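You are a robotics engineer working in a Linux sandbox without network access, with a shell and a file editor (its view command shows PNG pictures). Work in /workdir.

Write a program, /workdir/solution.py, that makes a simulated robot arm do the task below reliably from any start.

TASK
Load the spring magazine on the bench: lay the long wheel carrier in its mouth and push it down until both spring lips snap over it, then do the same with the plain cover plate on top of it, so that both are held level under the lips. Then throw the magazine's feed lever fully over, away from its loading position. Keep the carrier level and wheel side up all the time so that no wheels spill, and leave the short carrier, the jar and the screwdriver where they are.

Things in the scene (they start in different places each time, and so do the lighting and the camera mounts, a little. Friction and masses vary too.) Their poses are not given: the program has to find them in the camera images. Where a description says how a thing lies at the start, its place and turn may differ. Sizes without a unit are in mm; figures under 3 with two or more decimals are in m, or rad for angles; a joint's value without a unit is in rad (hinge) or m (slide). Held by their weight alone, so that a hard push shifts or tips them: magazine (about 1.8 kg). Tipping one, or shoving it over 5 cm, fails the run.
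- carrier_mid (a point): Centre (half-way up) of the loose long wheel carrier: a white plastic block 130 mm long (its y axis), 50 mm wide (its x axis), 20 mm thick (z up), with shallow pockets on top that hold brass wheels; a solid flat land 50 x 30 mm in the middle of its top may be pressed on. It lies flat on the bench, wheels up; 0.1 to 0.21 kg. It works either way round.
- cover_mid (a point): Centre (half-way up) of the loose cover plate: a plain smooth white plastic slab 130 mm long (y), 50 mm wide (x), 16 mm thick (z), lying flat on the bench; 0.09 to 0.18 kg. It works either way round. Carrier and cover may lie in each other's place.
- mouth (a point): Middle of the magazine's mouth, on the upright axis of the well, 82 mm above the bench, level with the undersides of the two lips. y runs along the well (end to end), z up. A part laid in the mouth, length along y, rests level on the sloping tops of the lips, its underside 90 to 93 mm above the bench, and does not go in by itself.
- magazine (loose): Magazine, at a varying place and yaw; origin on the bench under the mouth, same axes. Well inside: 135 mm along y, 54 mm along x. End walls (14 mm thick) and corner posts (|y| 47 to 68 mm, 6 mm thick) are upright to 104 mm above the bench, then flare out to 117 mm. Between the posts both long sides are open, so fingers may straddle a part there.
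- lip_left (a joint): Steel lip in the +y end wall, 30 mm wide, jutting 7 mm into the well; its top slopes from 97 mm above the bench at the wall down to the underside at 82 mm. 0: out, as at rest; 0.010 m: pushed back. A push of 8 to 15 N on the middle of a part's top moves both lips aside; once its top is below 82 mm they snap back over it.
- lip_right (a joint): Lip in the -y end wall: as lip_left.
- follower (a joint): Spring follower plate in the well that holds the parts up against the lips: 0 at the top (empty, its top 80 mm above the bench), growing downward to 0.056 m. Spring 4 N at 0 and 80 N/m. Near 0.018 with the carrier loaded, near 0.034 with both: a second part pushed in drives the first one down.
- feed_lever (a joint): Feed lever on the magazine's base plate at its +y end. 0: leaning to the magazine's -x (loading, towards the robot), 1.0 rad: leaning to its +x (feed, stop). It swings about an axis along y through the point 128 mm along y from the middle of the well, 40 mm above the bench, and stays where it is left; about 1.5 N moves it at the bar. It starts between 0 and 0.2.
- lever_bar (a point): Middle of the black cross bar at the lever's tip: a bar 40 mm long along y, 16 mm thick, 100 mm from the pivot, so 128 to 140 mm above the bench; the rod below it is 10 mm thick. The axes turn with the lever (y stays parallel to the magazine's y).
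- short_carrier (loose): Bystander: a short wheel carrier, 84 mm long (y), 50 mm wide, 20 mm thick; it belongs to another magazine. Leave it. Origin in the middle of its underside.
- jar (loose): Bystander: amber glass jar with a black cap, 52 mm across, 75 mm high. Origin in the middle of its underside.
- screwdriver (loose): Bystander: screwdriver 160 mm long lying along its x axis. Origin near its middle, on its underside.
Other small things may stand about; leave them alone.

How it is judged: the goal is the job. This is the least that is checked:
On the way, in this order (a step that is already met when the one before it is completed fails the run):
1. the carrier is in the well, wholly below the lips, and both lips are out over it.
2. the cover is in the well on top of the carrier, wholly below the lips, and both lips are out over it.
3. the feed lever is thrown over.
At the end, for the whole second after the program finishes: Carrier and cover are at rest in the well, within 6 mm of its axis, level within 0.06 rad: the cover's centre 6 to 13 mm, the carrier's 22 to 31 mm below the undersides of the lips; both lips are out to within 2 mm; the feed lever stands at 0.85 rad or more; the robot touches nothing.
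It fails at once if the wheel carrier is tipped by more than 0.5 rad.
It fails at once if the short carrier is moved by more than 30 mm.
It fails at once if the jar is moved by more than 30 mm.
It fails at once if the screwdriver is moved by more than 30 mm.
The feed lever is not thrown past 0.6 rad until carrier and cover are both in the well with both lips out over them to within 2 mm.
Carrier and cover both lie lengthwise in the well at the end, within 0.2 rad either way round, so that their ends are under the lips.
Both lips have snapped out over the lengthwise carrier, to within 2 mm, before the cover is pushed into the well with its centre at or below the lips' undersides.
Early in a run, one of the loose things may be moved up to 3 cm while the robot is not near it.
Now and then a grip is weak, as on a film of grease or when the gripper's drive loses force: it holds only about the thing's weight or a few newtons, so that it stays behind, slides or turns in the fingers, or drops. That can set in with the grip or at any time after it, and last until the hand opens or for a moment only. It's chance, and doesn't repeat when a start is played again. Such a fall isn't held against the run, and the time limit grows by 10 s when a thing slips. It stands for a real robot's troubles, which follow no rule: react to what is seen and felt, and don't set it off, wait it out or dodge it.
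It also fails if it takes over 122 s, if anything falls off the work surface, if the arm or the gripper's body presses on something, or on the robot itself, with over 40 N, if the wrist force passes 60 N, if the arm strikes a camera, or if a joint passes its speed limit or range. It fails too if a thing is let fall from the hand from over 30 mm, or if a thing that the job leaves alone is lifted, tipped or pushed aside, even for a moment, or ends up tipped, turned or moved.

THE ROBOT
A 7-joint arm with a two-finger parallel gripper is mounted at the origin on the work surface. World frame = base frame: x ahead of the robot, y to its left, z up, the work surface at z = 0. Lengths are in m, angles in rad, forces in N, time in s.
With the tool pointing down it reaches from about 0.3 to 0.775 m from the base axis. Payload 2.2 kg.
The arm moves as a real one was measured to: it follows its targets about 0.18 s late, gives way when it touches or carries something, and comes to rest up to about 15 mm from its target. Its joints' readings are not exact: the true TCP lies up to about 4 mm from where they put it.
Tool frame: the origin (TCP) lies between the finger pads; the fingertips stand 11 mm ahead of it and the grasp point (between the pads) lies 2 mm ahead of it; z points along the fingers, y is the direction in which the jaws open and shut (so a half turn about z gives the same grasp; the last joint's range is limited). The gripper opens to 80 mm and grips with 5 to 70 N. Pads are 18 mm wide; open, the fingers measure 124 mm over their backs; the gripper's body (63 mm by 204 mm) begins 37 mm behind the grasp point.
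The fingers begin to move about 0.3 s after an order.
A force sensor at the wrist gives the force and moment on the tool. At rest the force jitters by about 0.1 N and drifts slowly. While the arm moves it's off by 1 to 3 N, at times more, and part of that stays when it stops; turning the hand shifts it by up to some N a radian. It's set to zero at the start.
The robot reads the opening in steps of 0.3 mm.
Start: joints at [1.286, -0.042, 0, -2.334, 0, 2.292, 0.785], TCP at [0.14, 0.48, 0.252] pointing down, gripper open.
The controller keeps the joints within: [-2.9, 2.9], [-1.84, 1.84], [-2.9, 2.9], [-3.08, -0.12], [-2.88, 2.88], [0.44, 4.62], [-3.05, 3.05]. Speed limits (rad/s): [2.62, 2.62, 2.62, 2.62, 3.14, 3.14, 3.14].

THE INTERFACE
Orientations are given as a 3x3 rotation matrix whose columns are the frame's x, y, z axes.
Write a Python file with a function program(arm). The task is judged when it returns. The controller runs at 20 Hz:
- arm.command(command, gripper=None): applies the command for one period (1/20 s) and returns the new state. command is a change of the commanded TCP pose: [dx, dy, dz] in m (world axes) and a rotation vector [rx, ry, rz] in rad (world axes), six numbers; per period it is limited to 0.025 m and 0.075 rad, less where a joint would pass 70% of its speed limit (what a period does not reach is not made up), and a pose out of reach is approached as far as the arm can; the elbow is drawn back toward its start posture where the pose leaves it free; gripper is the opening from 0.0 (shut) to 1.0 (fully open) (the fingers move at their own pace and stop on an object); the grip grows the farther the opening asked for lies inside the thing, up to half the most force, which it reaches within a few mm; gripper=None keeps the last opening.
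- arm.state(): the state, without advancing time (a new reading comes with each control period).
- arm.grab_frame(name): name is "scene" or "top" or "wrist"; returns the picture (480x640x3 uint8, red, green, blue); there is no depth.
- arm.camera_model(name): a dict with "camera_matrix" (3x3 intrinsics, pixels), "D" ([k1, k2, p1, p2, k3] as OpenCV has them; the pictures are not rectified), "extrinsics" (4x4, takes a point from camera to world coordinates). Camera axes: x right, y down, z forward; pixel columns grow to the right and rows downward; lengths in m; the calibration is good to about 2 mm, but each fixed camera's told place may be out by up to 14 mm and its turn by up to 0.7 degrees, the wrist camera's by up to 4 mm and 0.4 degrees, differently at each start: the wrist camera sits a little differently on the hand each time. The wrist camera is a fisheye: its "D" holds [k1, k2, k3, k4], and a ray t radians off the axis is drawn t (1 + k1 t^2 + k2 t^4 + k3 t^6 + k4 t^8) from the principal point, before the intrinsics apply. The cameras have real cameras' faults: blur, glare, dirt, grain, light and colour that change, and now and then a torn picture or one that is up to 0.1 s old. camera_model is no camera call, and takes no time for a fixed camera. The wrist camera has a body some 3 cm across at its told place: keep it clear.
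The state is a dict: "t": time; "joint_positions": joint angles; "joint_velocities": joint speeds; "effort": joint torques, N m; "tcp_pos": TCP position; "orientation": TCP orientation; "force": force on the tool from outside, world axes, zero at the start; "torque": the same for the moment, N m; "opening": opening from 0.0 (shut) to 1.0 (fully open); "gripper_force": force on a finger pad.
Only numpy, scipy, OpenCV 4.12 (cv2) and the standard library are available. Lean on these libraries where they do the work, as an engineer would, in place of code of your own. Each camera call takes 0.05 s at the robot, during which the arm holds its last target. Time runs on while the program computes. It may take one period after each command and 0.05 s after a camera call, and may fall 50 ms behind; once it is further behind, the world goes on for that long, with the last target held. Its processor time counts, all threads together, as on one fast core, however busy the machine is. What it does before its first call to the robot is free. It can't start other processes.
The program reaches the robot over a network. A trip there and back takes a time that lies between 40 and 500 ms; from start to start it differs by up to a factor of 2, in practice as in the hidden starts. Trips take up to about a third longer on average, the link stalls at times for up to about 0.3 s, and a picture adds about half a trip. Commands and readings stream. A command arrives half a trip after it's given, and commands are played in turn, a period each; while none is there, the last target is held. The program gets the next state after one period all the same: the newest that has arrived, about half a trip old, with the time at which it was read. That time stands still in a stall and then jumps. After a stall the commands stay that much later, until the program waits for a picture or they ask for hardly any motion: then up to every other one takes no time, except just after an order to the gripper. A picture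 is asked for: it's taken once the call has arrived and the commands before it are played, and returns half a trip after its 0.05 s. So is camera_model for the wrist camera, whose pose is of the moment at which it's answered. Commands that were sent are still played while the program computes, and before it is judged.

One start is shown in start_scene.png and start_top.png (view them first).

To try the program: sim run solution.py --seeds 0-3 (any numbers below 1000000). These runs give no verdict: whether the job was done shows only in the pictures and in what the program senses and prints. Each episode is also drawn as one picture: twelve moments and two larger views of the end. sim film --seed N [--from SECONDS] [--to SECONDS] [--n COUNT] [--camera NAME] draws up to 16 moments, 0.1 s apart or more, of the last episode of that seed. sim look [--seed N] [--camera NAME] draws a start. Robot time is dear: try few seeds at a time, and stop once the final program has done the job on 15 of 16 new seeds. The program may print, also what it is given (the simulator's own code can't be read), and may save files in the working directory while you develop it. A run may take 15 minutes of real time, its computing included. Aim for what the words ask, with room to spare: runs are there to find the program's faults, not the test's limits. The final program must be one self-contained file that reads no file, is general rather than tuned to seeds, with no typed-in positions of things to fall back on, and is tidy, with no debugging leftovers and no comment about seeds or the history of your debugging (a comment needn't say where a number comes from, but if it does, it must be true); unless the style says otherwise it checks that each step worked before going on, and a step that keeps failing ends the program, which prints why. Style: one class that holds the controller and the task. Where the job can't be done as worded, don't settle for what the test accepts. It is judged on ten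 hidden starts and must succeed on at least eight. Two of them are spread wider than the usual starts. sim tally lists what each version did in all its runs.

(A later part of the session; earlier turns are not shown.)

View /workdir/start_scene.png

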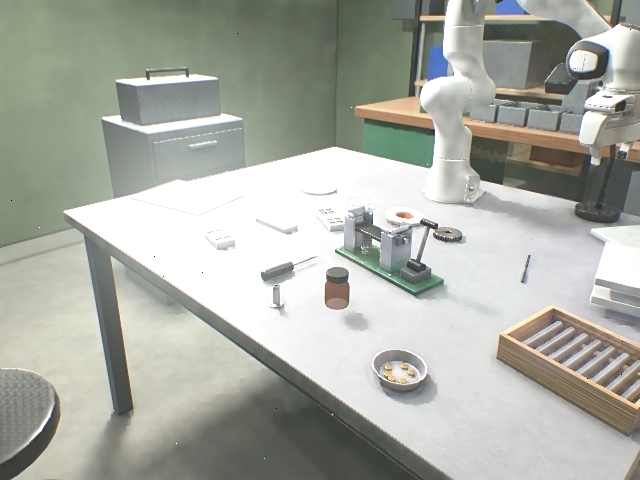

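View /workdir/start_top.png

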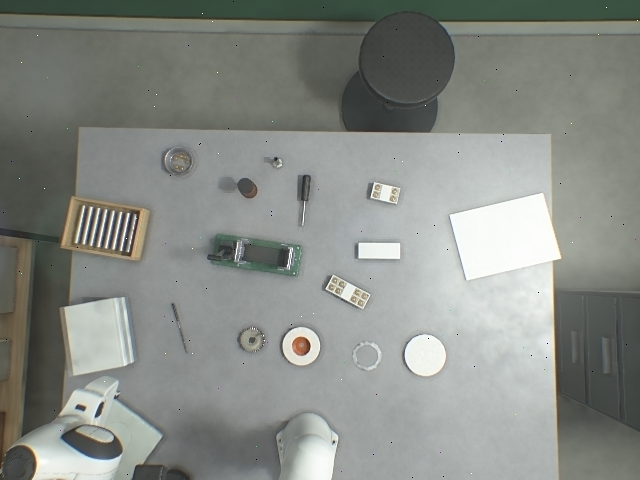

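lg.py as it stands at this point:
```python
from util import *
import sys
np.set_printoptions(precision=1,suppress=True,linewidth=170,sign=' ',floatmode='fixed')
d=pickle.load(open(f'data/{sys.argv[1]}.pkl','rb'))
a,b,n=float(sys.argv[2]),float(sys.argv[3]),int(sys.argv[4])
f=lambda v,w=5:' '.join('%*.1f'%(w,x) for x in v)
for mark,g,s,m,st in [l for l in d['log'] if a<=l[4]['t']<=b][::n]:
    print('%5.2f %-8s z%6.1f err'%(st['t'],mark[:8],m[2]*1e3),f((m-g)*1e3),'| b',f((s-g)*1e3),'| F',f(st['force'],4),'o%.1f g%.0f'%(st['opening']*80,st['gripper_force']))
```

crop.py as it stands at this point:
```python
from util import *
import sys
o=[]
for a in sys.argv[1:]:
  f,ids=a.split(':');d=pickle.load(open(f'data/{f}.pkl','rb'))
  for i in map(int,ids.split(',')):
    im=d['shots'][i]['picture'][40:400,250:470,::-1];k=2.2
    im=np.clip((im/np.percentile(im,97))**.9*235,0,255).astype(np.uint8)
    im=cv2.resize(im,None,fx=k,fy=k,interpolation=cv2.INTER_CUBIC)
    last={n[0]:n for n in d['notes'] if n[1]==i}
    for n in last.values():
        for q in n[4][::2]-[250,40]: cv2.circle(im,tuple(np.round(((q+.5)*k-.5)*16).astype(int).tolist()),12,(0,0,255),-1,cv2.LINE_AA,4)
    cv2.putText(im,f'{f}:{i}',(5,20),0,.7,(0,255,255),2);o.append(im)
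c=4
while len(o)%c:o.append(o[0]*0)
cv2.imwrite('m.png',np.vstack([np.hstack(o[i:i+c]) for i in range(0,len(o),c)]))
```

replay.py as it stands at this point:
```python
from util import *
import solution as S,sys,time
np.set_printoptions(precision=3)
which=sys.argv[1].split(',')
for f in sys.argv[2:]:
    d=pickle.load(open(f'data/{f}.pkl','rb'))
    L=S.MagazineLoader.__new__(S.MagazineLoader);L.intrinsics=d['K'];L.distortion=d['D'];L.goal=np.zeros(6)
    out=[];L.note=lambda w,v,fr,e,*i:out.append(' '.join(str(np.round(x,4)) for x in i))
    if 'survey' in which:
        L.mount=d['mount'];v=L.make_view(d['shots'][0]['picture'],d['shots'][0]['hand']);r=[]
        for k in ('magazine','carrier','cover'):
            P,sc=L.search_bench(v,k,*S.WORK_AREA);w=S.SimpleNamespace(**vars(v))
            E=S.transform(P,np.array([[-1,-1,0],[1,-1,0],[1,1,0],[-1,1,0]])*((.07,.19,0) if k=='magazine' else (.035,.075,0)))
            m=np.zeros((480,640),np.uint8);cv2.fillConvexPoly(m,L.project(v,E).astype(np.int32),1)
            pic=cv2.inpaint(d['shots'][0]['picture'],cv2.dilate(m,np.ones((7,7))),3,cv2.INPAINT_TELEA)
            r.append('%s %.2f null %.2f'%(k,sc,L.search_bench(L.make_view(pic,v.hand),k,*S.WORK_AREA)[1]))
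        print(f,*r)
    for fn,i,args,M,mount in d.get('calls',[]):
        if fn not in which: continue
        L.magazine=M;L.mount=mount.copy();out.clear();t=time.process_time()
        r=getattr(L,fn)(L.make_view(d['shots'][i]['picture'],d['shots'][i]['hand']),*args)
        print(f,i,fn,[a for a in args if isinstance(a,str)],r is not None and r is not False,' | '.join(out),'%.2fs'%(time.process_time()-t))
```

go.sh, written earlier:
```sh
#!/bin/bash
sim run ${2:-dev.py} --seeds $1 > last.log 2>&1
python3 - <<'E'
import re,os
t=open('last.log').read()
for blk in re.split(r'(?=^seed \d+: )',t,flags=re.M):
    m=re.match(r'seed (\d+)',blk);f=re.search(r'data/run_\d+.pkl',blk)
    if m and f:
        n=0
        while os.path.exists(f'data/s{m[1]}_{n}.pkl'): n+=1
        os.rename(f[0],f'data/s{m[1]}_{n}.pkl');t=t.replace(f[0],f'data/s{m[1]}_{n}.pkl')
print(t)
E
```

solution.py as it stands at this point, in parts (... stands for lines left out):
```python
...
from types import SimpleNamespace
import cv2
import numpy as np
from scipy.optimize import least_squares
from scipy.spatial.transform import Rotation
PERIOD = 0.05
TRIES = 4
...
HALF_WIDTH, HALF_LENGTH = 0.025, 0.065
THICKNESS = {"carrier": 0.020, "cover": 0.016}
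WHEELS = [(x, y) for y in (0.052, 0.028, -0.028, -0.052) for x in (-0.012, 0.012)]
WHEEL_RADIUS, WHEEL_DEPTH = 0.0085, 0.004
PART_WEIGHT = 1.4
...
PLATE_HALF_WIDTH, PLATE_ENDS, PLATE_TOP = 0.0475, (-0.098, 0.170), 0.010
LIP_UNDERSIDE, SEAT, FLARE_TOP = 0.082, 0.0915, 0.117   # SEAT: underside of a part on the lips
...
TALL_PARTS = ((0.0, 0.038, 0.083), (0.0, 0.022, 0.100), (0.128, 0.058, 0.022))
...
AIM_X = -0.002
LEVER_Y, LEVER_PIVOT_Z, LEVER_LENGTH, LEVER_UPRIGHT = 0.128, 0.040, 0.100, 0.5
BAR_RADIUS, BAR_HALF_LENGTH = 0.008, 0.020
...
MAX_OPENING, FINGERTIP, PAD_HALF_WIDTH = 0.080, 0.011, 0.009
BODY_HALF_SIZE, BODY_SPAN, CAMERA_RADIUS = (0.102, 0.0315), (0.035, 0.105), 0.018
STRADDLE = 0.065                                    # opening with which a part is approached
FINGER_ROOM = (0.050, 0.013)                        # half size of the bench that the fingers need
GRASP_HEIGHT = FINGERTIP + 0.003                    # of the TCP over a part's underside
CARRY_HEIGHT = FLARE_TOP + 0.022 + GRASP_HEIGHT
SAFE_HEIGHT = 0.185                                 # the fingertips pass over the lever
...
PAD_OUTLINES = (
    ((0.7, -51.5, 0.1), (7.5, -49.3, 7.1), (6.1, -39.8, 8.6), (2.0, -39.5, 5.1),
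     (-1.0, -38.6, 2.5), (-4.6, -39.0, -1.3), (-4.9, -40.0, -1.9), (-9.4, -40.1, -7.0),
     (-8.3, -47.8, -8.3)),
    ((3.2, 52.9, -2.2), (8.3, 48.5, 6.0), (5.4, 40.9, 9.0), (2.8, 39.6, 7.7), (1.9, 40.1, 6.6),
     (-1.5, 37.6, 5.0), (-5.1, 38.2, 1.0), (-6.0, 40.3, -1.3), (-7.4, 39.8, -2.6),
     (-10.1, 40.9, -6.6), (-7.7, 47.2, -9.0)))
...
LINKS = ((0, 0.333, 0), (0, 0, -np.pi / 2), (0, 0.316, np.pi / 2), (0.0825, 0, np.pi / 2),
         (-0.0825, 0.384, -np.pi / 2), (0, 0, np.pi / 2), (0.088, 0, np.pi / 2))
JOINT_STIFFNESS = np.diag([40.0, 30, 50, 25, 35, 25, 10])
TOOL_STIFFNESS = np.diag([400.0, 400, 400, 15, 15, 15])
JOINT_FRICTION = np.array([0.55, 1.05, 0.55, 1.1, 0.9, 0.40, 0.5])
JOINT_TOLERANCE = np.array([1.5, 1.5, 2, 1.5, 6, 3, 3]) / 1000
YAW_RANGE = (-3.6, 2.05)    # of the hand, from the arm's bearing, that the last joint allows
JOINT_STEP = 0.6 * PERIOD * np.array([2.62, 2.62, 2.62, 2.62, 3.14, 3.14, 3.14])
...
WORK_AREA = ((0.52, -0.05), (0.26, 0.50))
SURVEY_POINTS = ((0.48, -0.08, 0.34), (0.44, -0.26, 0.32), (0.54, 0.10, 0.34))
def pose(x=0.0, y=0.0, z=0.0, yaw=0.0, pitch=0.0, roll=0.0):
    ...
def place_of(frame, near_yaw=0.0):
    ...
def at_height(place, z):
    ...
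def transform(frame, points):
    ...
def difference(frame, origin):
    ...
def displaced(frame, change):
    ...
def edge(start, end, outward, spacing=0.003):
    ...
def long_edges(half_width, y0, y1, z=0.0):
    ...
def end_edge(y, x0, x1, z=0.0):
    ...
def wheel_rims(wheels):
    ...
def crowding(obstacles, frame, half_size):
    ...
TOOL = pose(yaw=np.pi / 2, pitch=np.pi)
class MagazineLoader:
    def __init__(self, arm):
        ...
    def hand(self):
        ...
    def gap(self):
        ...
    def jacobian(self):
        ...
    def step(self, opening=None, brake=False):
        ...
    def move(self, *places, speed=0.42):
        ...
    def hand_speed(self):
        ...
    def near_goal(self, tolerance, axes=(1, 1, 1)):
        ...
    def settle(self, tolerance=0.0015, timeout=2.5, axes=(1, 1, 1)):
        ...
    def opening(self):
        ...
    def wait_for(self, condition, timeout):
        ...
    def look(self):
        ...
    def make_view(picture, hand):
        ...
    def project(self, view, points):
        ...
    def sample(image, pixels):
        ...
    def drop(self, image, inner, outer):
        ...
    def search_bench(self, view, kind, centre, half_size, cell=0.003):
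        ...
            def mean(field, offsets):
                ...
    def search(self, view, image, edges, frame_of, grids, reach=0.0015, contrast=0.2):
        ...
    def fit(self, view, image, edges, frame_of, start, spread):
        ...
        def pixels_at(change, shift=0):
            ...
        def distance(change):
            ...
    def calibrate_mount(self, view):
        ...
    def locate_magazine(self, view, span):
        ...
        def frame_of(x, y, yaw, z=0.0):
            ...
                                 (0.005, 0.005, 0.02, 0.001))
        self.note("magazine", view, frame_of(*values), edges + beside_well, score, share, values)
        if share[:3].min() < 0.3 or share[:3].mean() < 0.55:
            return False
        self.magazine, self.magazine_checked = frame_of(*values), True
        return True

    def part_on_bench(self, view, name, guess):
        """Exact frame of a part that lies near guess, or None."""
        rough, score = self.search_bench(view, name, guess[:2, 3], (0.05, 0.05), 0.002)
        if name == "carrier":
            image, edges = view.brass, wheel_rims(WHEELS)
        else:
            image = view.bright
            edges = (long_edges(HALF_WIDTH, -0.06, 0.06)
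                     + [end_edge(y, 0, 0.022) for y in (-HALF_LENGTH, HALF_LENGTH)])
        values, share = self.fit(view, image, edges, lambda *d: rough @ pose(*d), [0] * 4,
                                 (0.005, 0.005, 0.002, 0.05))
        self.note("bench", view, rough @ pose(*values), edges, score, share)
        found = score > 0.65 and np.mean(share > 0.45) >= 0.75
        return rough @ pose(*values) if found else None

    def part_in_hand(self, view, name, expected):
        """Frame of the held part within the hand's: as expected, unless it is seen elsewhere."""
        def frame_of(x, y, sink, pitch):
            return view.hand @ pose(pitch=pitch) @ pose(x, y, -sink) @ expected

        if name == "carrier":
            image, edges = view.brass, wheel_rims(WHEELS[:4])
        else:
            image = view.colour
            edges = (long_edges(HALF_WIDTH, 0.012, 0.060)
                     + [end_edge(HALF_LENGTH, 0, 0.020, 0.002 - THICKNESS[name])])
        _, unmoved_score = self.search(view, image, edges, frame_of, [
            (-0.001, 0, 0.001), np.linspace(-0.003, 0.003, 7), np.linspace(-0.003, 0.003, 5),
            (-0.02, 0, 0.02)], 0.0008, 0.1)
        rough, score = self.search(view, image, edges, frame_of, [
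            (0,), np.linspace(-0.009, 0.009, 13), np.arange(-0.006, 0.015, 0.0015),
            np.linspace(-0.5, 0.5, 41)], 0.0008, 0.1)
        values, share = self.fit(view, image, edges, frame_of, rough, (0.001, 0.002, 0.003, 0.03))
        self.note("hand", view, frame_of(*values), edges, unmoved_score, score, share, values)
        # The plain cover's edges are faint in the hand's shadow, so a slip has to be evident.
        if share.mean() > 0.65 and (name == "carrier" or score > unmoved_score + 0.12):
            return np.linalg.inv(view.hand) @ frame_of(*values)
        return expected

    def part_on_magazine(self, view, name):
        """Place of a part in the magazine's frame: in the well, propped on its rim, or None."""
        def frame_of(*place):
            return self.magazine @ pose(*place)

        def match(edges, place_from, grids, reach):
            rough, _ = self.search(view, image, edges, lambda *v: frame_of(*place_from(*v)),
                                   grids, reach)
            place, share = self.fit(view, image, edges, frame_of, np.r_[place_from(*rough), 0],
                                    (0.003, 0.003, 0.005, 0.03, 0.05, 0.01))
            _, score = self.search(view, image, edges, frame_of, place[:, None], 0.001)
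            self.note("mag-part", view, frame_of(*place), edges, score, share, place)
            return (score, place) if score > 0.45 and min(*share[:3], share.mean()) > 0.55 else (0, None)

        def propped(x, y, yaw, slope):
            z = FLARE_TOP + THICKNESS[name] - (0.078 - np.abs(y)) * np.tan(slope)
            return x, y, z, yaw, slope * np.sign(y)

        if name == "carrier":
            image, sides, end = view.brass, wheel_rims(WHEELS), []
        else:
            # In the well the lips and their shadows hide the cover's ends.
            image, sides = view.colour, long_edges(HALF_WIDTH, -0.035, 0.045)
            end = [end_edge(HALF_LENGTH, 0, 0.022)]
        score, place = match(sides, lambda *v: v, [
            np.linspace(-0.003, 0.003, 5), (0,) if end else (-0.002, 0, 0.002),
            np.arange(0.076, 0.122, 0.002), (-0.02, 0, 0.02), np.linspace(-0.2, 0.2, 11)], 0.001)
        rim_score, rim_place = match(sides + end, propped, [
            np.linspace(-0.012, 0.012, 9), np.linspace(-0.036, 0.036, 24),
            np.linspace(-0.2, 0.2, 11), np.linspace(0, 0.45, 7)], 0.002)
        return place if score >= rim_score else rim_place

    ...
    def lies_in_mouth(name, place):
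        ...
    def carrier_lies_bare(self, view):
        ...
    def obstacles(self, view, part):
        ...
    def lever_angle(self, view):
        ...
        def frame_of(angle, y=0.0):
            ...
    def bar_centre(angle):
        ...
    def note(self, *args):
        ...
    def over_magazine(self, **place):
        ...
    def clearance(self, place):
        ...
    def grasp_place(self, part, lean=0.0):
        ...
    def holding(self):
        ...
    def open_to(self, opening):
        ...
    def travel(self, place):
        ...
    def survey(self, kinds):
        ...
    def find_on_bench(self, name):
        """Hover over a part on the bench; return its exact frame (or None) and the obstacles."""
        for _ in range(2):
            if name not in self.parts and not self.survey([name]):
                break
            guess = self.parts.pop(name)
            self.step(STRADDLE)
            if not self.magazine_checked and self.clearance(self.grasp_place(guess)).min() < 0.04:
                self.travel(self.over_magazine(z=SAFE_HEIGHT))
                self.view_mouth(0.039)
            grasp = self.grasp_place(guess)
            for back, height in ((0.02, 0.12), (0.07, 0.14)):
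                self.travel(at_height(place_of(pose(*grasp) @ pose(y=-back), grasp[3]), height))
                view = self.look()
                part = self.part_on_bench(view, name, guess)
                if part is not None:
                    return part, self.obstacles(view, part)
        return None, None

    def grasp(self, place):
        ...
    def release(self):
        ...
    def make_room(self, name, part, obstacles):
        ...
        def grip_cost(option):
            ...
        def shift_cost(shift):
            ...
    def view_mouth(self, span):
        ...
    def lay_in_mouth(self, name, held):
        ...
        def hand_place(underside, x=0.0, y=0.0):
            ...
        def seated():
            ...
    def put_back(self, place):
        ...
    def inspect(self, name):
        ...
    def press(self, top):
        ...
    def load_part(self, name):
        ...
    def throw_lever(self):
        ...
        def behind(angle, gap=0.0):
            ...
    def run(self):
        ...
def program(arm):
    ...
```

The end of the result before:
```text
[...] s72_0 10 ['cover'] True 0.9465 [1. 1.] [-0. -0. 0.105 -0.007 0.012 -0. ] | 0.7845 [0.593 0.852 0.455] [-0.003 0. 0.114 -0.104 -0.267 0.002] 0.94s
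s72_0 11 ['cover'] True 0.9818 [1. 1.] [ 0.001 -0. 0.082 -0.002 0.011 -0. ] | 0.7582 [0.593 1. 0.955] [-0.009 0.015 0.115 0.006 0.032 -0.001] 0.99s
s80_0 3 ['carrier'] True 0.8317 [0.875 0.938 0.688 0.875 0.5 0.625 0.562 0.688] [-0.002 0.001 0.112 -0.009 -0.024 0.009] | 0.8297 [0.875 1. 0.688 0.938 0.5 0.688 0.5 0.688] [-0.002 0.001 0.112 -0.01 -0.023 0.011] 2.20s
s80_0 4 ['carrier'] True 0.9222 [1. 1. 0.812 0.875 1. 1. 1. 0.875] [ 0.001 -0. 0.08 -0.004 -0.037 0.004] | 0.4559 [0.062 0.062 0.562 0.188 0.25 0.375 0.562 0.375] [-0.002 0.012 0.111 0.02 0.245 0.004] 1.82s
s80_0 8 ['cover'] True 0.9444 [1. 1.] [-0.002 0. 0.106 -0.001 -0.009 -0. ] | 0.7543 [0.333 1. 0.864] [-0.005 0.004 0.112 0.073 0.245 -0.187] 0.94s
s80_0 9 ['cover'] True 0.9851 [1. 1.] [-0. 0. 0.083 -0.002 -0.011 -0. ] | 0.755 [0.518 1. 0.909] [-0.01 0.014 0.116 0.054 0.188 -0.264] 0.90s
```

```bash
cd /workdir && python3 - <<'E'
s=open('solution.py').read()
def rep(a,b):
    global s
    assert s.count(a)==1,(s.count(a),a)
    s=s.replace(a,b)
rep('''        rim_score, rim_place = match(''','''        if score > 0.76 and self.lies_in_mouth(name, place):
            return place
        rim_score, rim_place = match(''')
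rep('''            return (score, place) if score > 0.45 and min(*share[:3], share.mean()) > 0.55 else (0, None)
''','''            found = score > 0.45 and min(*share[:2], share.mean()) > 0.55
            return (score, place) if found else (0, None)
''')
open('solution.py','w').write(s)
E
mk(){ cat solution.py devtail.py fault_tail.py > $1; echo "FAULTS=$2" >> $1; }
mk f1.py "dict(carrier=('askew',(0.0,-0.022,0.05)),cover=('askew',(-0.004,-0.016,-0.05)))"
mk f2.py "dict(carrier='late',cover=('askew',(0.006,0.018,0.1)))"
./go.sh 104 f1.py > o1.txt; ./go.sh 105 f2.py > o2.txt; grep -v -E " magazine \[" o1.txt o2.txt -h;  sim tally | tail -3
```

```text
seed 104: ran (81.92 s, 1.32 s of it while the program computed)
  peaks (forces smoothed over 0.04 s; joint_speed as a share of its limit): {'wrist_N': 8.42, 'joint_speed': 0.45}
  printed:
       4.3 #0 mount [ 0.4812 -0.0803  0.3418 -1.5806] 0.9557 [-0.001  -0.001   0.0002]
       4.3 #0 survey carrier [ 0.52   -0.218   0.02    1.2217] 0.9532
       4.3 #0 survey cover [ 0.457 -0.458  0.016  1.501] 0.9231
       7.4 #1 bench [ 0.5199 -0.2101  0.0185  1.2265] 0.9439 [0.75   0.6875 0.8125 1.     1.     1.     0.8125 0.9375]
    clearance [0.054 0.153 0.   ]
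       INJECT askew
      23.2 #4 mag-part [ 0.554   0.0397  0.1088 -0.2749] 0.2753 [0.0625 0.     1.     0.8125 0.     0.     0.25   0.25  ] [-0.0013  0.0072  0.1062  0.0025 -0.147   0.0032]
      23.2 #4 mag-part [ 0.5504  0.019   0.1202 -0.2286] 0.9271 [1.     1.     1.     1.     0.75   0.5625 0.875  0.625 ] [ 0.0009 -0.0138  0.1176  0.0489 -0.3179 -0.0223]
    the carrier lies askew on the magazine; taking it again
      29.7 #5 hand [ 0.5559  0.0337  0.1957 -0.2787] 0.9927 0.9918 [1.     0.9375 0.9375 0.8125] [ 0.0004  0.0008 -0.0023 -0.0237]
      36.9 #6 mag-part [ 0.5508  0.0328  0.1136 -0.2829] 0.8537 [0.75   1.     0.875  0.9375 0.375  0.5625 0.75   0.6875] [-0.0023  0.0002  0.1107 -0.004   0.0127 -0.0582]
      44.5 #7 mag-part [ 0.5541  0.0318  0.0825 -0.2808] 0.8515 [1.     1.     0.9375 1.     0.8125 0.5625 0.9375 0.9375] [ 0.0011 -0.0002  0.0804  0.0006 -0.0085 -0.0129]
    the carrier is under the lips
      48.4 #8 bench [ 0.4632 -0.4487  0.0179  1.5116] 0.9331 [1. 1. 1. 1.]
    clearance [0.283 0.348 0.   ]
       INJECT askew
      62.5 #10 mag-part [ 0.5514  0.0331  0.1074 -0.277 ] 0.7953 [1.    0.963] [-0.0018  0.      0.1051  0.0012 -0.1138 -0.0001]
      69.7 #11 mag-part [ 0.5534  0.0322  0.0824 -0.2799] 0.9264 [1. 1.] [0.0003 0.     0.0799 0.0003 0.0389 0.    ]
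    the cover is under the lips
      80.4 #12 lever [ 0.6345  0.1421  0.1303 -0.2802] 0.9955 1.0 0.0
    the feed lever is thrown; done
    data/s104_1.pkl
seed 104 drawn, picture: /workdir/pics/film_32_104.png
1 run

seed 105: ran (80.14 s, 1.12 s of it while the program computed)
  peaks (forces smoothed over 0.04 s; joint_speed as a share of its limit): {'wrist_N': 6.7, 'joint_speed': 0.53}
  printed:
       3.7 #0 mount [ 0.4843 -0.0846  0.3403 -1.5758] 0.9277 [0.0035 0.002  0.    ]
       3.7 #0 survey carrier [ 0.529  -0.161   0.02    0.9425] 0.9461
       3.7 #0 survey cover [ 0.541  -0.368   0.016   0.8029] 0.9633
       8.6 #1 bench [ 0.524  -0.1508  0.0267  0.9676] 0.8602 [0.3125 0.25   0.125  0.0625 0.1875 0.1875 0.125  0.25  ]
      11.5 #2 bench [ 0.5302 -0.1545  0.0184  0.9659] 0.9012 [1.     0.8125 1.     1.     0.875  1.     0.9375 1.    ]
    clearance [0.049 0.09  0.   ]
       INJECT drop at [ 0.5282 -0.0913  0.1541]
    the carrier has slipped out of the fingers
      21.9 #4 mag-part [ 0.5033  0.0799  0.1106 -0.0496] 0.8612 [1.     1.     0.9375 1.     0.625  0.6875 0.5625 0.625 ] [-0.0021 -0.0005  0.109  -0.004  -0.1487  0.0026]
      29.3 #5 mag-part [ 0.5058  0.08    0.083  -0.0434] 0.8394 [0.9375 1.     0.6875 0.875  0.1875 0.25   0.9375 1.    ] [ 0.0004 -0.0005  0.0823  0.0049 -0.0033  0.0022]
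    the carrier is under the lips
      33.3 #6 bench [ 0.5374 -0.3752  0.0178  0.7914] 0.9137 [1. 1. 1. 1.]
    clearance [0.268 0.3   0.   ]
       INJECT askew
      45.9 #8 mag-part [ 0.5064  0.0799  0.1219 -0.0521] 0.6189 [1.     0.2222] [ 0.0009 -0.0001  0.1209 -0.005   0.2678 -0.0001]
      45.9 #8 mag-part [0.5153 0.0935 0.1157 0.1007] 0.7314 [0.5185 1.     1.    ] [0.0092 0.0139 0.1147 0.1479 0.2833 0.0016]
      47.6 #9 mag-part [ 0.5091  0.08    0.1181 -0.0762] 0.6413 [1.     0.1481] [ 0.0033 -0.0002  0.1181 -0.0277  0.2343 -0.0001]
      47.6 #9 mag-part [0.5162 0.0965 0.1119 0.0952] 0.8973 [0.5556 1.     1.    ] [ 0.0096  0.0167  0.1119  0.1436  0.2845 -0.    ]
    the cover lies askew on the magazine; taking it again
      54.2 #10 hand [ 0.5068  0.0748  0.1934 -0.0534] 0.6969 0.7985 [0.6875 0.8125 0.65  ] [-0.001  -0.006  -0.0068 -0.0962]
      60.2 #11 mag-part [ 0.5038  0.0807  0.1055 -0.0518] 0.8495 [1.    0.963] [-0.0017  0.      0.1048 -0.0048 -0.0123 -0.0001]
      67.7 #12 mag-part [ 0.506   0.0808  0.0812 -0.048 ] 0.8676 [1.    0.963] [ 0.0006  0.      0.0805 -0.0005  0.0761  0.0001]
    the cover is under the lips
      78.6 #13 lever [ 0.5603  0.2063  0.1279 -0.0475] 0.9869 1.01 0.0
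    the feed lever is thrown; done
    data/s105_0.pkl
seed 105 drawn, picture: /workdir/pics/film_33_105.png
1 run

version 14, f1.py: 1 runs, on seeds 104; peak wrist force 8 N, highest fall 10 mm, largest shift of a thing to be left alone 0 mm
version 15, f2.py: 1 runs, on seeds 105; peak wrist force 7 N, highest fall 12 mm, largest shift of a thing to be left alone 0 mm
The program as it stands hasn't run.
```

```bash
cd /workdir && python3 lg.py s105_0 6.6 9.2 2; python3 lg.py s101_0 26.5 28.8 2; python3 crop.py s105_0:1,2,8,10; python3 - <<'E'
import pickle,numpy as np,glob,solution as S
np.set_printoptions(precision=4,suppress=True,linewidth=170)
for f,i in (('s105_0',1),('s101_0',7),('s105_0',2)):
    d=pickle.load(open(f'data/{f}.pkl','rb'));sh=d['shots'][i];print(f,sh['state']['t'],sh['state']['tcp_pos'],sh['state']['joint_velocities'])
E
```

View /workdir/m.png

```text
 6.62 find_on_ z 211.2 err -11.1  12.3  20.1 -369.7  -2.3   8.5 | b   6.1  -2.4  -3.2  11.3   7.1 -13.1 | F -0.6 -0.9  0.5 o65.1 g0
 6.72 find_on_ z 204.9 err  -9.5  11.0  16.6 -314.3  -1.3   9.0 | b   6.1  -2.5  -3.3  11.3   6.4 -13.8 | F -0.7  0.2  1.2 o65.1 g0
 6.83 find_on_ z 199.7 err  -8.2   9.2  14.3 -262.6  -0.2   9.2 | b   6.0  -2.5  -3.3  11.2   5.8 -14.4 | F -0.2 -0.9  0.6 o65.1 g0
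 6.91 find_on_ z 195.7 err  -7.0   7.6  17.9 -218.1   0.7   8.9 | b   6.0  -2.5  -3.4  11.2   5.5 -14.9 | F  0.2  0.1 -0.3 o65.1 g0
 6.99 find_on_ z 192.3 err  -5.7   5.6  25.3 -166.5   1.7   8.3 | b   6.0  -2.5  -3.4  11.1   5.3 -15.2 | F  0.8 -0.0  0.5 o65.1 g0
 7.09 find_on_ z 188.8 err  -4.2   3.5  34.8 -110.9   2.8   7.3 | b   2.7  -1.6  -4.0  11.0   2.4 -17.3 | F -0.9 -0.8  0.4 o65.1 g0
 7.20 find_on_ z 185.6 err  -2.9   1.7  44.8 -64.5   3.7   5.9 | b  -0.1  -0.7  -4.5  10.9  -0.2 -19.0 | F -0.5 -0.6  0.5 o65.1 g0
 7.30 find_on_ z 181.5 err  -2.0   0.7  52.1 -35.2   3.4   4.7 | b  -0.9  -0.5  -4.6  10.8  -0.9 -19.4 | F  0.2 -0.4  0.1 o65.1 g0
 7.42 find_on_ z 173.0 err  -1.1  -0.1  51.1 -17.1   2.7   4.4 | b  -1.1  -0.4  -4.6  10.8  -1.2 -19.5 | F -0.2 -0.6  0.8 o65.1 g0
 7.51 find_on_ z 163.1 err   0.0  -0.4  43.1 -10.6   1.3   3.7 | b  -1.2  -0.4  -4.5  10.7  -1.4 -19.5 | F -0.1 -0.2  0.9 o65.1 g0
 7.62 look     z 148.5 err   0.7  -0.5  28.5  -6.9   0.0   2.6 | b  -1.3  -0.4  -4.5  10.5  -1.6 -19.4 | F -0.2 -0.8  0.3 o65.1 g0
 7.70 look     z 136.7 err   0.3  -0.3  16.7  -5.4   0.2   2.6 | b  -1.4  -0.3  -4.4  10.3  -1.8 -19.2 | F  0.2 -0.7 -0.7 o65.1 g0
 7.80 look     z 124.7 err  -0.1  -0.2   4.7  -4.4   1.0   3.2 | b  -1.6  -0.3  -4.3  10.4  -2.1 -18.6 | F -1.0  0.2 -0.8 o65.1 g0
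 7.92 look     z 116.5 err  -0.4  -0.2  -3.5  -4.4   1.8   3.5 | b  -0.4  -0.1  -1.1   2.6  -0.5  -4.7 | F  0.1 -0.1 -0.8 o65.1 g0
 8.03 look     z 114.9 err  -0.3  -0.3  -5.1  -4.7   1.6   2.5 | b  -0.1  -0.0  -0.3   0.7  -0.1  -1.2 | F -0.5 -0.2 -0.1 o65.1 g0
 8.12 look     z 114.9 err  -0.1  -0.3  -5.1  -5.0   0.9   1.4 | b  -0.0  -0.0  -0.1   0.2  -0.0  -0.3 | F -0.7 -0.1  0.6 o65.1 g0
 8.66 find_on_ z 115.0 err   0.2   0.2  -5.9  -4.3   0.7   0.4 | b  -3.0   0.3   2.0   9.4   1.0  -0.7 | F -0.3 -0.0 -0.0 o65.1 g0
 8.77 find_on_ z 115.1 err   0.2   0.3 -12.1  -4.2   0.7   0.3 | b  -5.4   0.4   3.6  16.2   0.7   2.0 | F -0.2  0.0 -0.1 o65.1 g0
 8.81 find_on_ z 115.0 err   0.2   0.3 -22.8  -4.2   0.7   0.4 | b  -5.8   1.0   4.1  13.2  -1.4   9.0 | F -0.5  0.1 -0.2 o65.1 g0
 8.96 find_on_ z 115.3 err   0.3   0.3 -35.5  -4.2   0.3   0.2 | b  -5.7   1.7   4.2   3.5  -2.7  13.3 | F -0.2  0.1 -0.3 o65.1 g0
 9.06 find_on_ z 117.6 err   1.1   0.3 -46.5  -3.9  -2.8  -1.3 | b  -5.6   2.3   4.2  -6.3  -3.5  15.6 | F  0.2 -0.6 -0.7 o65.1 g0
 9.17 find_on_ z 124.0 err   1.5   0.3 -51.5  -2.1  -4.9  -2.0 | b  -5.6   2.4   4.2  -9.1  -3.7  16.2 | F -0.1 -0.6 -0.5 o65.1 g0
26.50 find_on_ z 230.6 err -35.4  53.5  45.4 -345.6  -9.3  -0.6 | b   5.8  -3.3  -2.8  11.5  17.7   1.2 | F  0.8 -0.1  0.2 o65.1 g0
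26.61 find_on_ z 215.3 err -28.0  37.6  41.6 -261.3 -11.3   1.8 | b   5.8  -3.2  -2.9  11.8  18.2  -0.2 | F -1.9  0.1 -0.4 o65.1 g0
26.71 find_on_ z 203.1 err -20.2  23.0  41.4 -175.3 -12.4   4.1 | b   5.7  -3.2  -3.0  11.9  18.7  -1.2 | F  0.2 -0.9 -0.2 o65.1 g0
26.80 find_on_ z 193.5 err -13.8  12.6  45.2 -109.6 -11.5   5.6 | b   5.6  -3.3  -3.1  11.9  19.2  -2.0 | F -0.8 -0.3  0.7 o65.1 g0
26.91 find_on_ z 182.6 err  -7.9   4.2  46.9 -55.1  -9.3   6.2 | b   5.5  -3.4  -3.2  11.9  19.6  -2.6 | F -1.6 -1.1  0.9 o65.1 g0
26.99 find_on_ z 173.4 err  -5.1   0.8  47.8 -32.0  -7.8   6.4 | b   3.8  -2.6  -3.5  11.8  20.0  -4.4 | F -0.1 -0.7  0.7 o65.1 g0
27.11 find_on_ z 159.2 err  -3.0  -0.4  38.8 -16.2  -6.4   6.5 | b   0.0  -0.9  -4.1  11.7  20.3  -7.7 | F  0.0  0.6  0.6 o65.1 g0
27.21 look     z 146.2 err  -2.1  -0.0  26.2  -9.9  -5.6   6.6 | b  -1.0  -0.4  -4.1  11.5  20.3  -8.6 | F  0.0  0.7 -0.1 o65.1 g0
27.32 look     z 132.9 err  -1.4   0.4  12.9  -6.5  -5.1   6.2 | b  -0.7  -0.6  -4.1  11.3  20.3  -8.4 | F  0.3  0.4 -0.7 o65.1 g0
27.39 look     z 125.1 err  -1.0   0.4   5.1  -5.5  -4.8   4.7 | b   1.5  -1.6  -3.9  11.3  19.9  -6.8 | F  0.2  0.2 -0.7 o65.1 g0
27.48 look     z 118.6 err  -0.8   0.2  -1.4  -5.2  -4.4   3.0 | b   0.4  -0.4  -1.0   2.8   5.0  -1.7 | F -0.1  0.1 -0.8 o65.1 g0
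27.61 look     z 115.8 err  -0.6  -0.1  -4.2  -5.7  -3.5   1.5 | b   0.1  -0.1  -0.2   0.7   1.2  -0.4 | F -0.4  0.2 -0.5 o65.1 g0
27.71 look     z 115.8 err  -0.6  -0.2  -4.2  -6.0  -2.7   1.1 | b   0.0  -0.0  -0.1   0.2   0.3  -0.1 | F -0.4  0.1  0.1 o65.1 g0
28.07 find_on_ z 116.0 err  -0.5  -0.2  -4.9  -6.0  -2.7   0.9 | b  -0.5  -0.3   1.9   7.9   6.2   2.7 | F -0.3 -0.0 -0.0 o65.1 g0
28.27 find_on_ z 116.1 err  -0.5  -0.2 -11.1  -6.0  -2.7   0.7 | b  -1.5  -0.2   3.4  14.2  10.0   4.4 | F -0.3 -0.0  0.1 o65.1 g0
28.38 find_on_ z 116.1 err  -0.4  -0.2 -21.7  -5.9  -2.7   0.6 | b  -3.0   0.2   3.7  16.4   9.0   4.2 | F -0.3 -0.3 -0.2 o65.1 g0
28.48 find_on_ z 117.1 err  -0.1  -0.1 -33.8  -5.7  -2.5  -0.8 | b  -4.8   0.9   3.8  17.9   5.4   3.4 | F -0.2 -0.0 -0.0 o65.1 g0
28.55 find_on_ z 119.6 err   0.5  -0.0 -44.5  -5.3  -2.2  -3.1 | b  -5.8   1.2   3.8  19.3   0.8   3.2 | F -0.2  0.3 -1.5 o65.1 g0
28.68 find_on_ z 128.4 err   1.2   0.3 -47.1  -4.9  -1.3  -5.2 | b  -5.4   0.8   3.8  20.6  -3.5   3.8 | F  0.3 -0.2 -1.7 o65.1 g0
28.73 find_on_ z 134.5 err   2.9   4.4 -48.5  -5.0  -0.8  -6.0 | b  -1.4  -2.1   4.0  20.3  -3.5   7.0 | F -0.6 -1.0 -0.6 o65.1 g0
s105_0 8.5667 [ 0.5453 -0.1727  0.115 ] [ 0.001  -0.0013  0.003   0.0008 -0.0018 -0.002  -0.0003]
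s101_0 28.075 [ 0.587  -0.2817  0.116 ] [ 0.0024 -0.0033  0.0016 -0.0015 -0.0009  0.0007 -0.002 ]
s105_0 11.475 [ 0.5857 -0.2021  0.1361] [ 0.0005 -0.0019 -0.0013 -0.001  -0.0003  0.0022 -0.0013]
```

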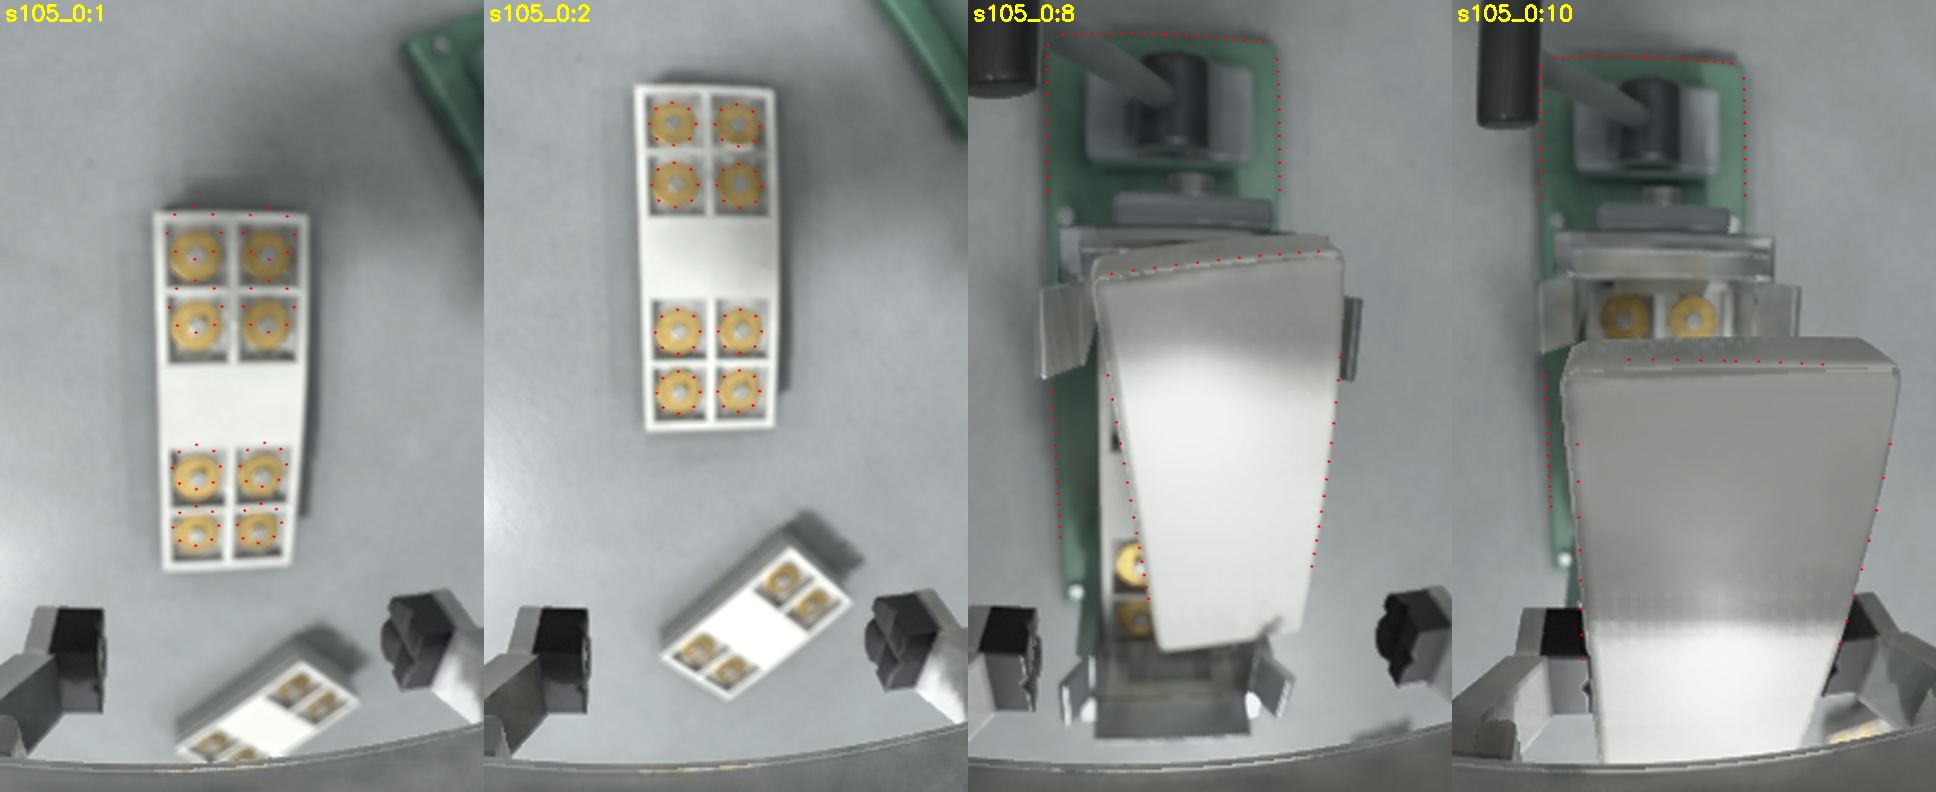

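```bash
cd /workdir && python3 - <<'E'
s=open('solution.py').read()
def between(a,b,new):
    global s
    i=s.index(a);j=s.index(b,i)
    s=s[:i]+new+s[j:]
between('    def part_on_bench','    def part_in_hand','''    def part_on_bench(self, view, name, guess):
        """Exact frame of a part that lies near guess, or None."""
        def frame_of(x, y, yaw, z=0.0):
            return rough @ pose(x, y, z, yaw)

        rough, score = self.search_bench(view, name, guess[:2, 3], (0.05, 0.05), 0.002)
        if name == "carrier":
            image, edges = view.brass, wheel_rims(WHEELS)
        else:
            image = view.bright
            edges = (long_edges(HALF_WIDTH, -0.06, 0.06)
                     + [end_edge(y, 0, 0.022) for y in (-HALF_LENGTH, HALF_LENGTH)])
        shifts = np.linspace(-0.005, 0.005, 11)
        closer, _ = self.search(view, image, edges, frame_of,
                                [shifts, shifts, np.linspace(-0.05, 0.05, 5)], 0.001, 0.4)
        values, share = self.fit(view, image, edges, frame_of, np.r_[closer, 0],
                                 (0.005, 0.005, 0.05, 0.002))
        self.note("bench", view, frame_of(*values), edges, score, share, closer, values)
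        return frame_of(*values) if score > 0.65 and np.mean(share > 0.45) >= 0.75 else None

''')
open('solution.py','w').write(s)
E
python3 replay.py part_on_bench $(ls data | grep -E '^s[0-9]+_[0-9]+.pkl' | sed 's/.pkl//' | grep -v -E 's13_0|s31_1|s18_1') 2>&1 | sed 's/part_on_bench//; s/  */ /g'
```

```text
s101_0 1 ['carrier'] True 0.9355 [1. 0.938 1. 0.938 1. 0.812 1. 0.938] [ 0. -0.005 0.025] [ 0. -0.005 0.022 0. ] 0.09s
s101_0 7 ['carrier'] True 0.9143 [1. 1. 0.938 1. 0.875 0.625 0.875 0.812] [ 0. -0.005 0.025] [ 0. -0.007 0.027 0. ] 0.08s
s101_0 8 ['carrier'] True 0.9454 [0.938 1. 0.75 1. 1. 0.812 1. 1. ] [ 0. -0.001 0.025] [-0. -0.001 0.031 -0.001] 0.07s
s101_0 12 ['cover'] True 0.9466 [0.95 1. 1. 1. ] [-0.001 0.001 -0.025] [-0.001 0.001 -0.04 0.002] 0.08s
s102_0 1 ['carrier'] True 0.8981 [1. 1. 0.875 1. 1. 1. 0.875 0.875] [-0.001 0. -0.025] [-0.001 0. -0.011 -0.001] 0.07s
s102_0 7 ['cover'] True 0.957 [1. 1. 1. 1.] [0. 0. 0.025] [-0.001 0. 0.034 0.001] 0.08s
s103_0 1 ['carrier'] True 0.9243 [0.875 1. 0.875 0.75 0.625 0.625 0.5 0.625] [-0.001 -0.005 -0.025] [-0.001 -0.005 -0.019 -0.002] 0.07s
s103_0 5 ['cover'] True 0.9706 [1. 1. 1. 1.] [0. 0. 0.025] [-0.001 0. 0.029 0.001] 0.08s
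s104_0 1 ['carrier'] True 0.9412 [0.812 0.625 0.812 0.938 1. 1. 0.812 0.938] [0. 0. 0.] [-0. 0. 0.004 -0.002] 0.07s
s104_0 6 ['carrier'] True 0.937 [0.812 0.562 0.938 1. 1. 1. 0.812 1. ] [ 0.002 -0.001 0. ] [ 0.001 -0. -0.005 -0.001] 0.08s
s104_0 11 ['cover'] True 0.9318 [1. 1. 1. 1.] [-0.001 -0.002 0.025] [-0.001 -0.002 0.011 0.002] 0.08s
s104_1 1 ['carrier'] True 0.9439 [0.75 0.688 0.812 1. 1. 1. 0.812 0.938] [0. 0. 0.] [-0. 0. 0.005 -0.002] 0.06s
s104_1 8 ['cover'] True 0.9331 [1. 1. 1. 1.] [-0.001 -0.002 0.025] [-0.001 -0.002 0.01 0.002] 0.06s
s105_0 1 ['carrier'] True 0.8602 [1. 1. 1. 0.938 0.938 0.938 1. 1. ] [ 0.001 -0.005 0.025] [ 0.001 -0.007 0.025 -0.001] 0.07s
s105_0 2 ['carrier'] True 0.9012 [1. 0.875 1. 1. 0.875 1. 1. 1. ] [ 0.001 -0.001 0.025] [ 0.001 -0.001 0.023 -0.002] 0.06s
s105_0 6 ['cover'] True 0.9137 [1. 1. 1. 1.] [0. 0.001 0. ] [-0.001 0.002 -0.011 0.002] 0.06s
s11_0 1 ['carrier'] True 0.871 [1. 1. 1. 0.812 0.75 0.5 0.688 0.5 ] [ 0. -0.005 0.025] [ 0. -0.005 0.022 -0.001] 0.07s
s11_0 5 ['cover'] True 0.9673 [0.925 1. 1. 0.955] [ 0. 0.001 -0.025] [-0. 0.001 -0.019 0.001] 0.07s
s11_0 10 ['cover'] True 0.9641 [0.925 1. 1. 1. ] [ 0. 0.001 -0.025] [-0. 0.001 -0.026 0.001] 0.06s
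s21_0 1 ['carrier'] True 0.9158 [0.938 0.812 0.938 0.75 0.938 0.875 0.938 0.875] [0. 0.001 0.025] [ 0. 0.002 0.029 -0.001] 0.07s
s21_0 5 ['cover'] True 0.8256 [0.975 1. 0.091 1. ] [0.001 0.001 0.025] [ 0.001 0.001 0.021 -0.001] 0.07s
s31_0 1 ['carrier'] True 0.913 [0.938 0.938 1. 1. 1. 1. 1. 1. ] [-0.001 -0.005 0. ] [-0.001 -0.005 -0.006 -0.001] 0.08s
s31_0 6 ['cover'] True 0.964 [1. 1. 1. 0.909] [0. 0.001 0. ] [-0. 0.002 0.003 0.003] 0.07s
s31_0 7 ['cover'] True 0.9492 [1. 1. 1. 0.909] [ 0. -0.001 0. ] [-0.001 0. -0.01 0.002] 0.07s
s31_0 11 ['cover'] True 0.9485 [1. 1. 1. 0.909] [ 0.001 0.001 -0.025] [ 0.001 0.002 -0.016 0.002] 0.07s
s31_2 1 ['carrier'] True 0.9188 [0.938 1. 1. 1. 1. 1. 1. 1. ] [-0.001 -0.005 0. ] [-0.001 -0.005 -0.003 -0.001] 0.08s
s31_2 5 ['cover'] True 0.9625 [1. 1. 1. 0.955] [0.001 0.001 0. ] [-0. 0.002 0.005 0.003] 0.07s
s31_2 6 ['cover'] True 0.9489 [1. 1. 1. 0.909] [0. 0. 0.] [-0. 0.001 0.001 0.003] 0.06s
s39_0 1 ['carrier'] True 0.9062 [1. 0.812 1. 0.812 0.938 1. 1. 1. ] [ 0. 0.001 -0.025] [ 0.001 0.001 -0.033 -0.001] 0.06s
s39_0 6 ['cover'] True 0.9387 [1. 1. 1. 0.955] [-0.001 0.001 -0.025] [-0.001 0.002 -0.019 0.002] 0.06s
s39_0 7 ['cover'] True 0.9225 [1. 1. 1. 0.955] [ 0. 0.002 -0.025] [-0. 0.003 -0.028 0.002] 0.06s
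s45_0 2 ['carrier'] True 0.8718 [0.938 0.875 1. 1. 1. 1. 1. 1. ] [-0.001 0.001 -0.025] [-0.001 0.001 -0.037 -0. ] 0.06s
s45_0 3 ['carrier'] True 0.8633 [1. 0.938 1. 1. 1. 1. 1. 1. ] [ 0. 0. -0.05] [-0. -0. -0.042 -0.001] 0.06s
s45_0 7 ['cover'] True 0.9812 [1. 0.95 1. 0.955] [ 0.001 0.001 -0.025] [ 0.001 0.001 -0.017 0.002] 0.06s
s47_0 1 ['carrier'] True 0.9438 [1. 0.875 1. 1. 1. 0.875 1. 0.938] [0. 0. 0.] [ 0.001 -0. 0.001 -0.001] 0.07s
s47_0 2 ['carrier'] True 0.9439 [1. 0.938 1. 1. 1. 0.938 1. 1. ] [ 0. -0.001 0. ] [ 0. -0.001 0.002 -0. ] 0.07s
s47_0 6 ['cover'] True 0.9333 [1. 1. 1. 1.] [ 0. -0.001 0.025] [-0. -0.001 0.028 0.002] 0.06s
s47_1 1 ['carrier'] True 0.9432 [1. 0.875 1. 1. 1. 0.875 1. 0.812] [0. 0. 0.] [ 0.001 -0. 0. -0.001] 0.06s
s47_1 2 ['carrier'] True 0.9431 [0.938 1. 1. 1. 1. 0.938 1. 0.875] [ 0. 0. -0.025] [ 0. -0. -0.018 -0.001] 0.06s
s47_1 6 ['cover'] True 0.9472 [1. 1. 1. 1.] [ 0. -0.001 0. ] [ 0. -0.001 0.005 0.001] 0.06s
s72_0 2 ['carrier'] True 0.9056 [0.75 0.938 0.625 0.812 0.875 1. 1. 0.938] [0. 0. 0.025] [ 0. -0.001 0.033 -0.001] 0.07s
s72_0 3 ['carrier'] True 0.9456 [0.75 0.938 1. 0.938 1. 1. 0.938 0.875] [0.001 0.001 0.025] [ 0.001 0.001 0.022 -0.002] 0.07s
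s72_0 7 ['cover'] True 0.9493 [1. 1. 1. 1.] [ 0. -0.001 -0.025] [ 0. -0. -0.016 0.001] 0.07s
s80_0 1 ['carrier'] True 0.9279 [0.938 0.812 0.812 0.75 1. 1. 0.875 0.688] [0. 0.003 0. ] [-0. 0.003 -0.006 -0.001] 0.07s
s80_0 5 ['cover'] True 0.9858 [1. 1. 1. 0.909] [ 0. 0. -0.025] [-0.001 0. -0.016 0.003] 0.07s
s80_0 6 ['cover'] True 0.9886 [1. 1. 1. 0.955] [-0.001 0.002 0. ] [-0.001 0.003 -0.008 0.002] 0.08s
```

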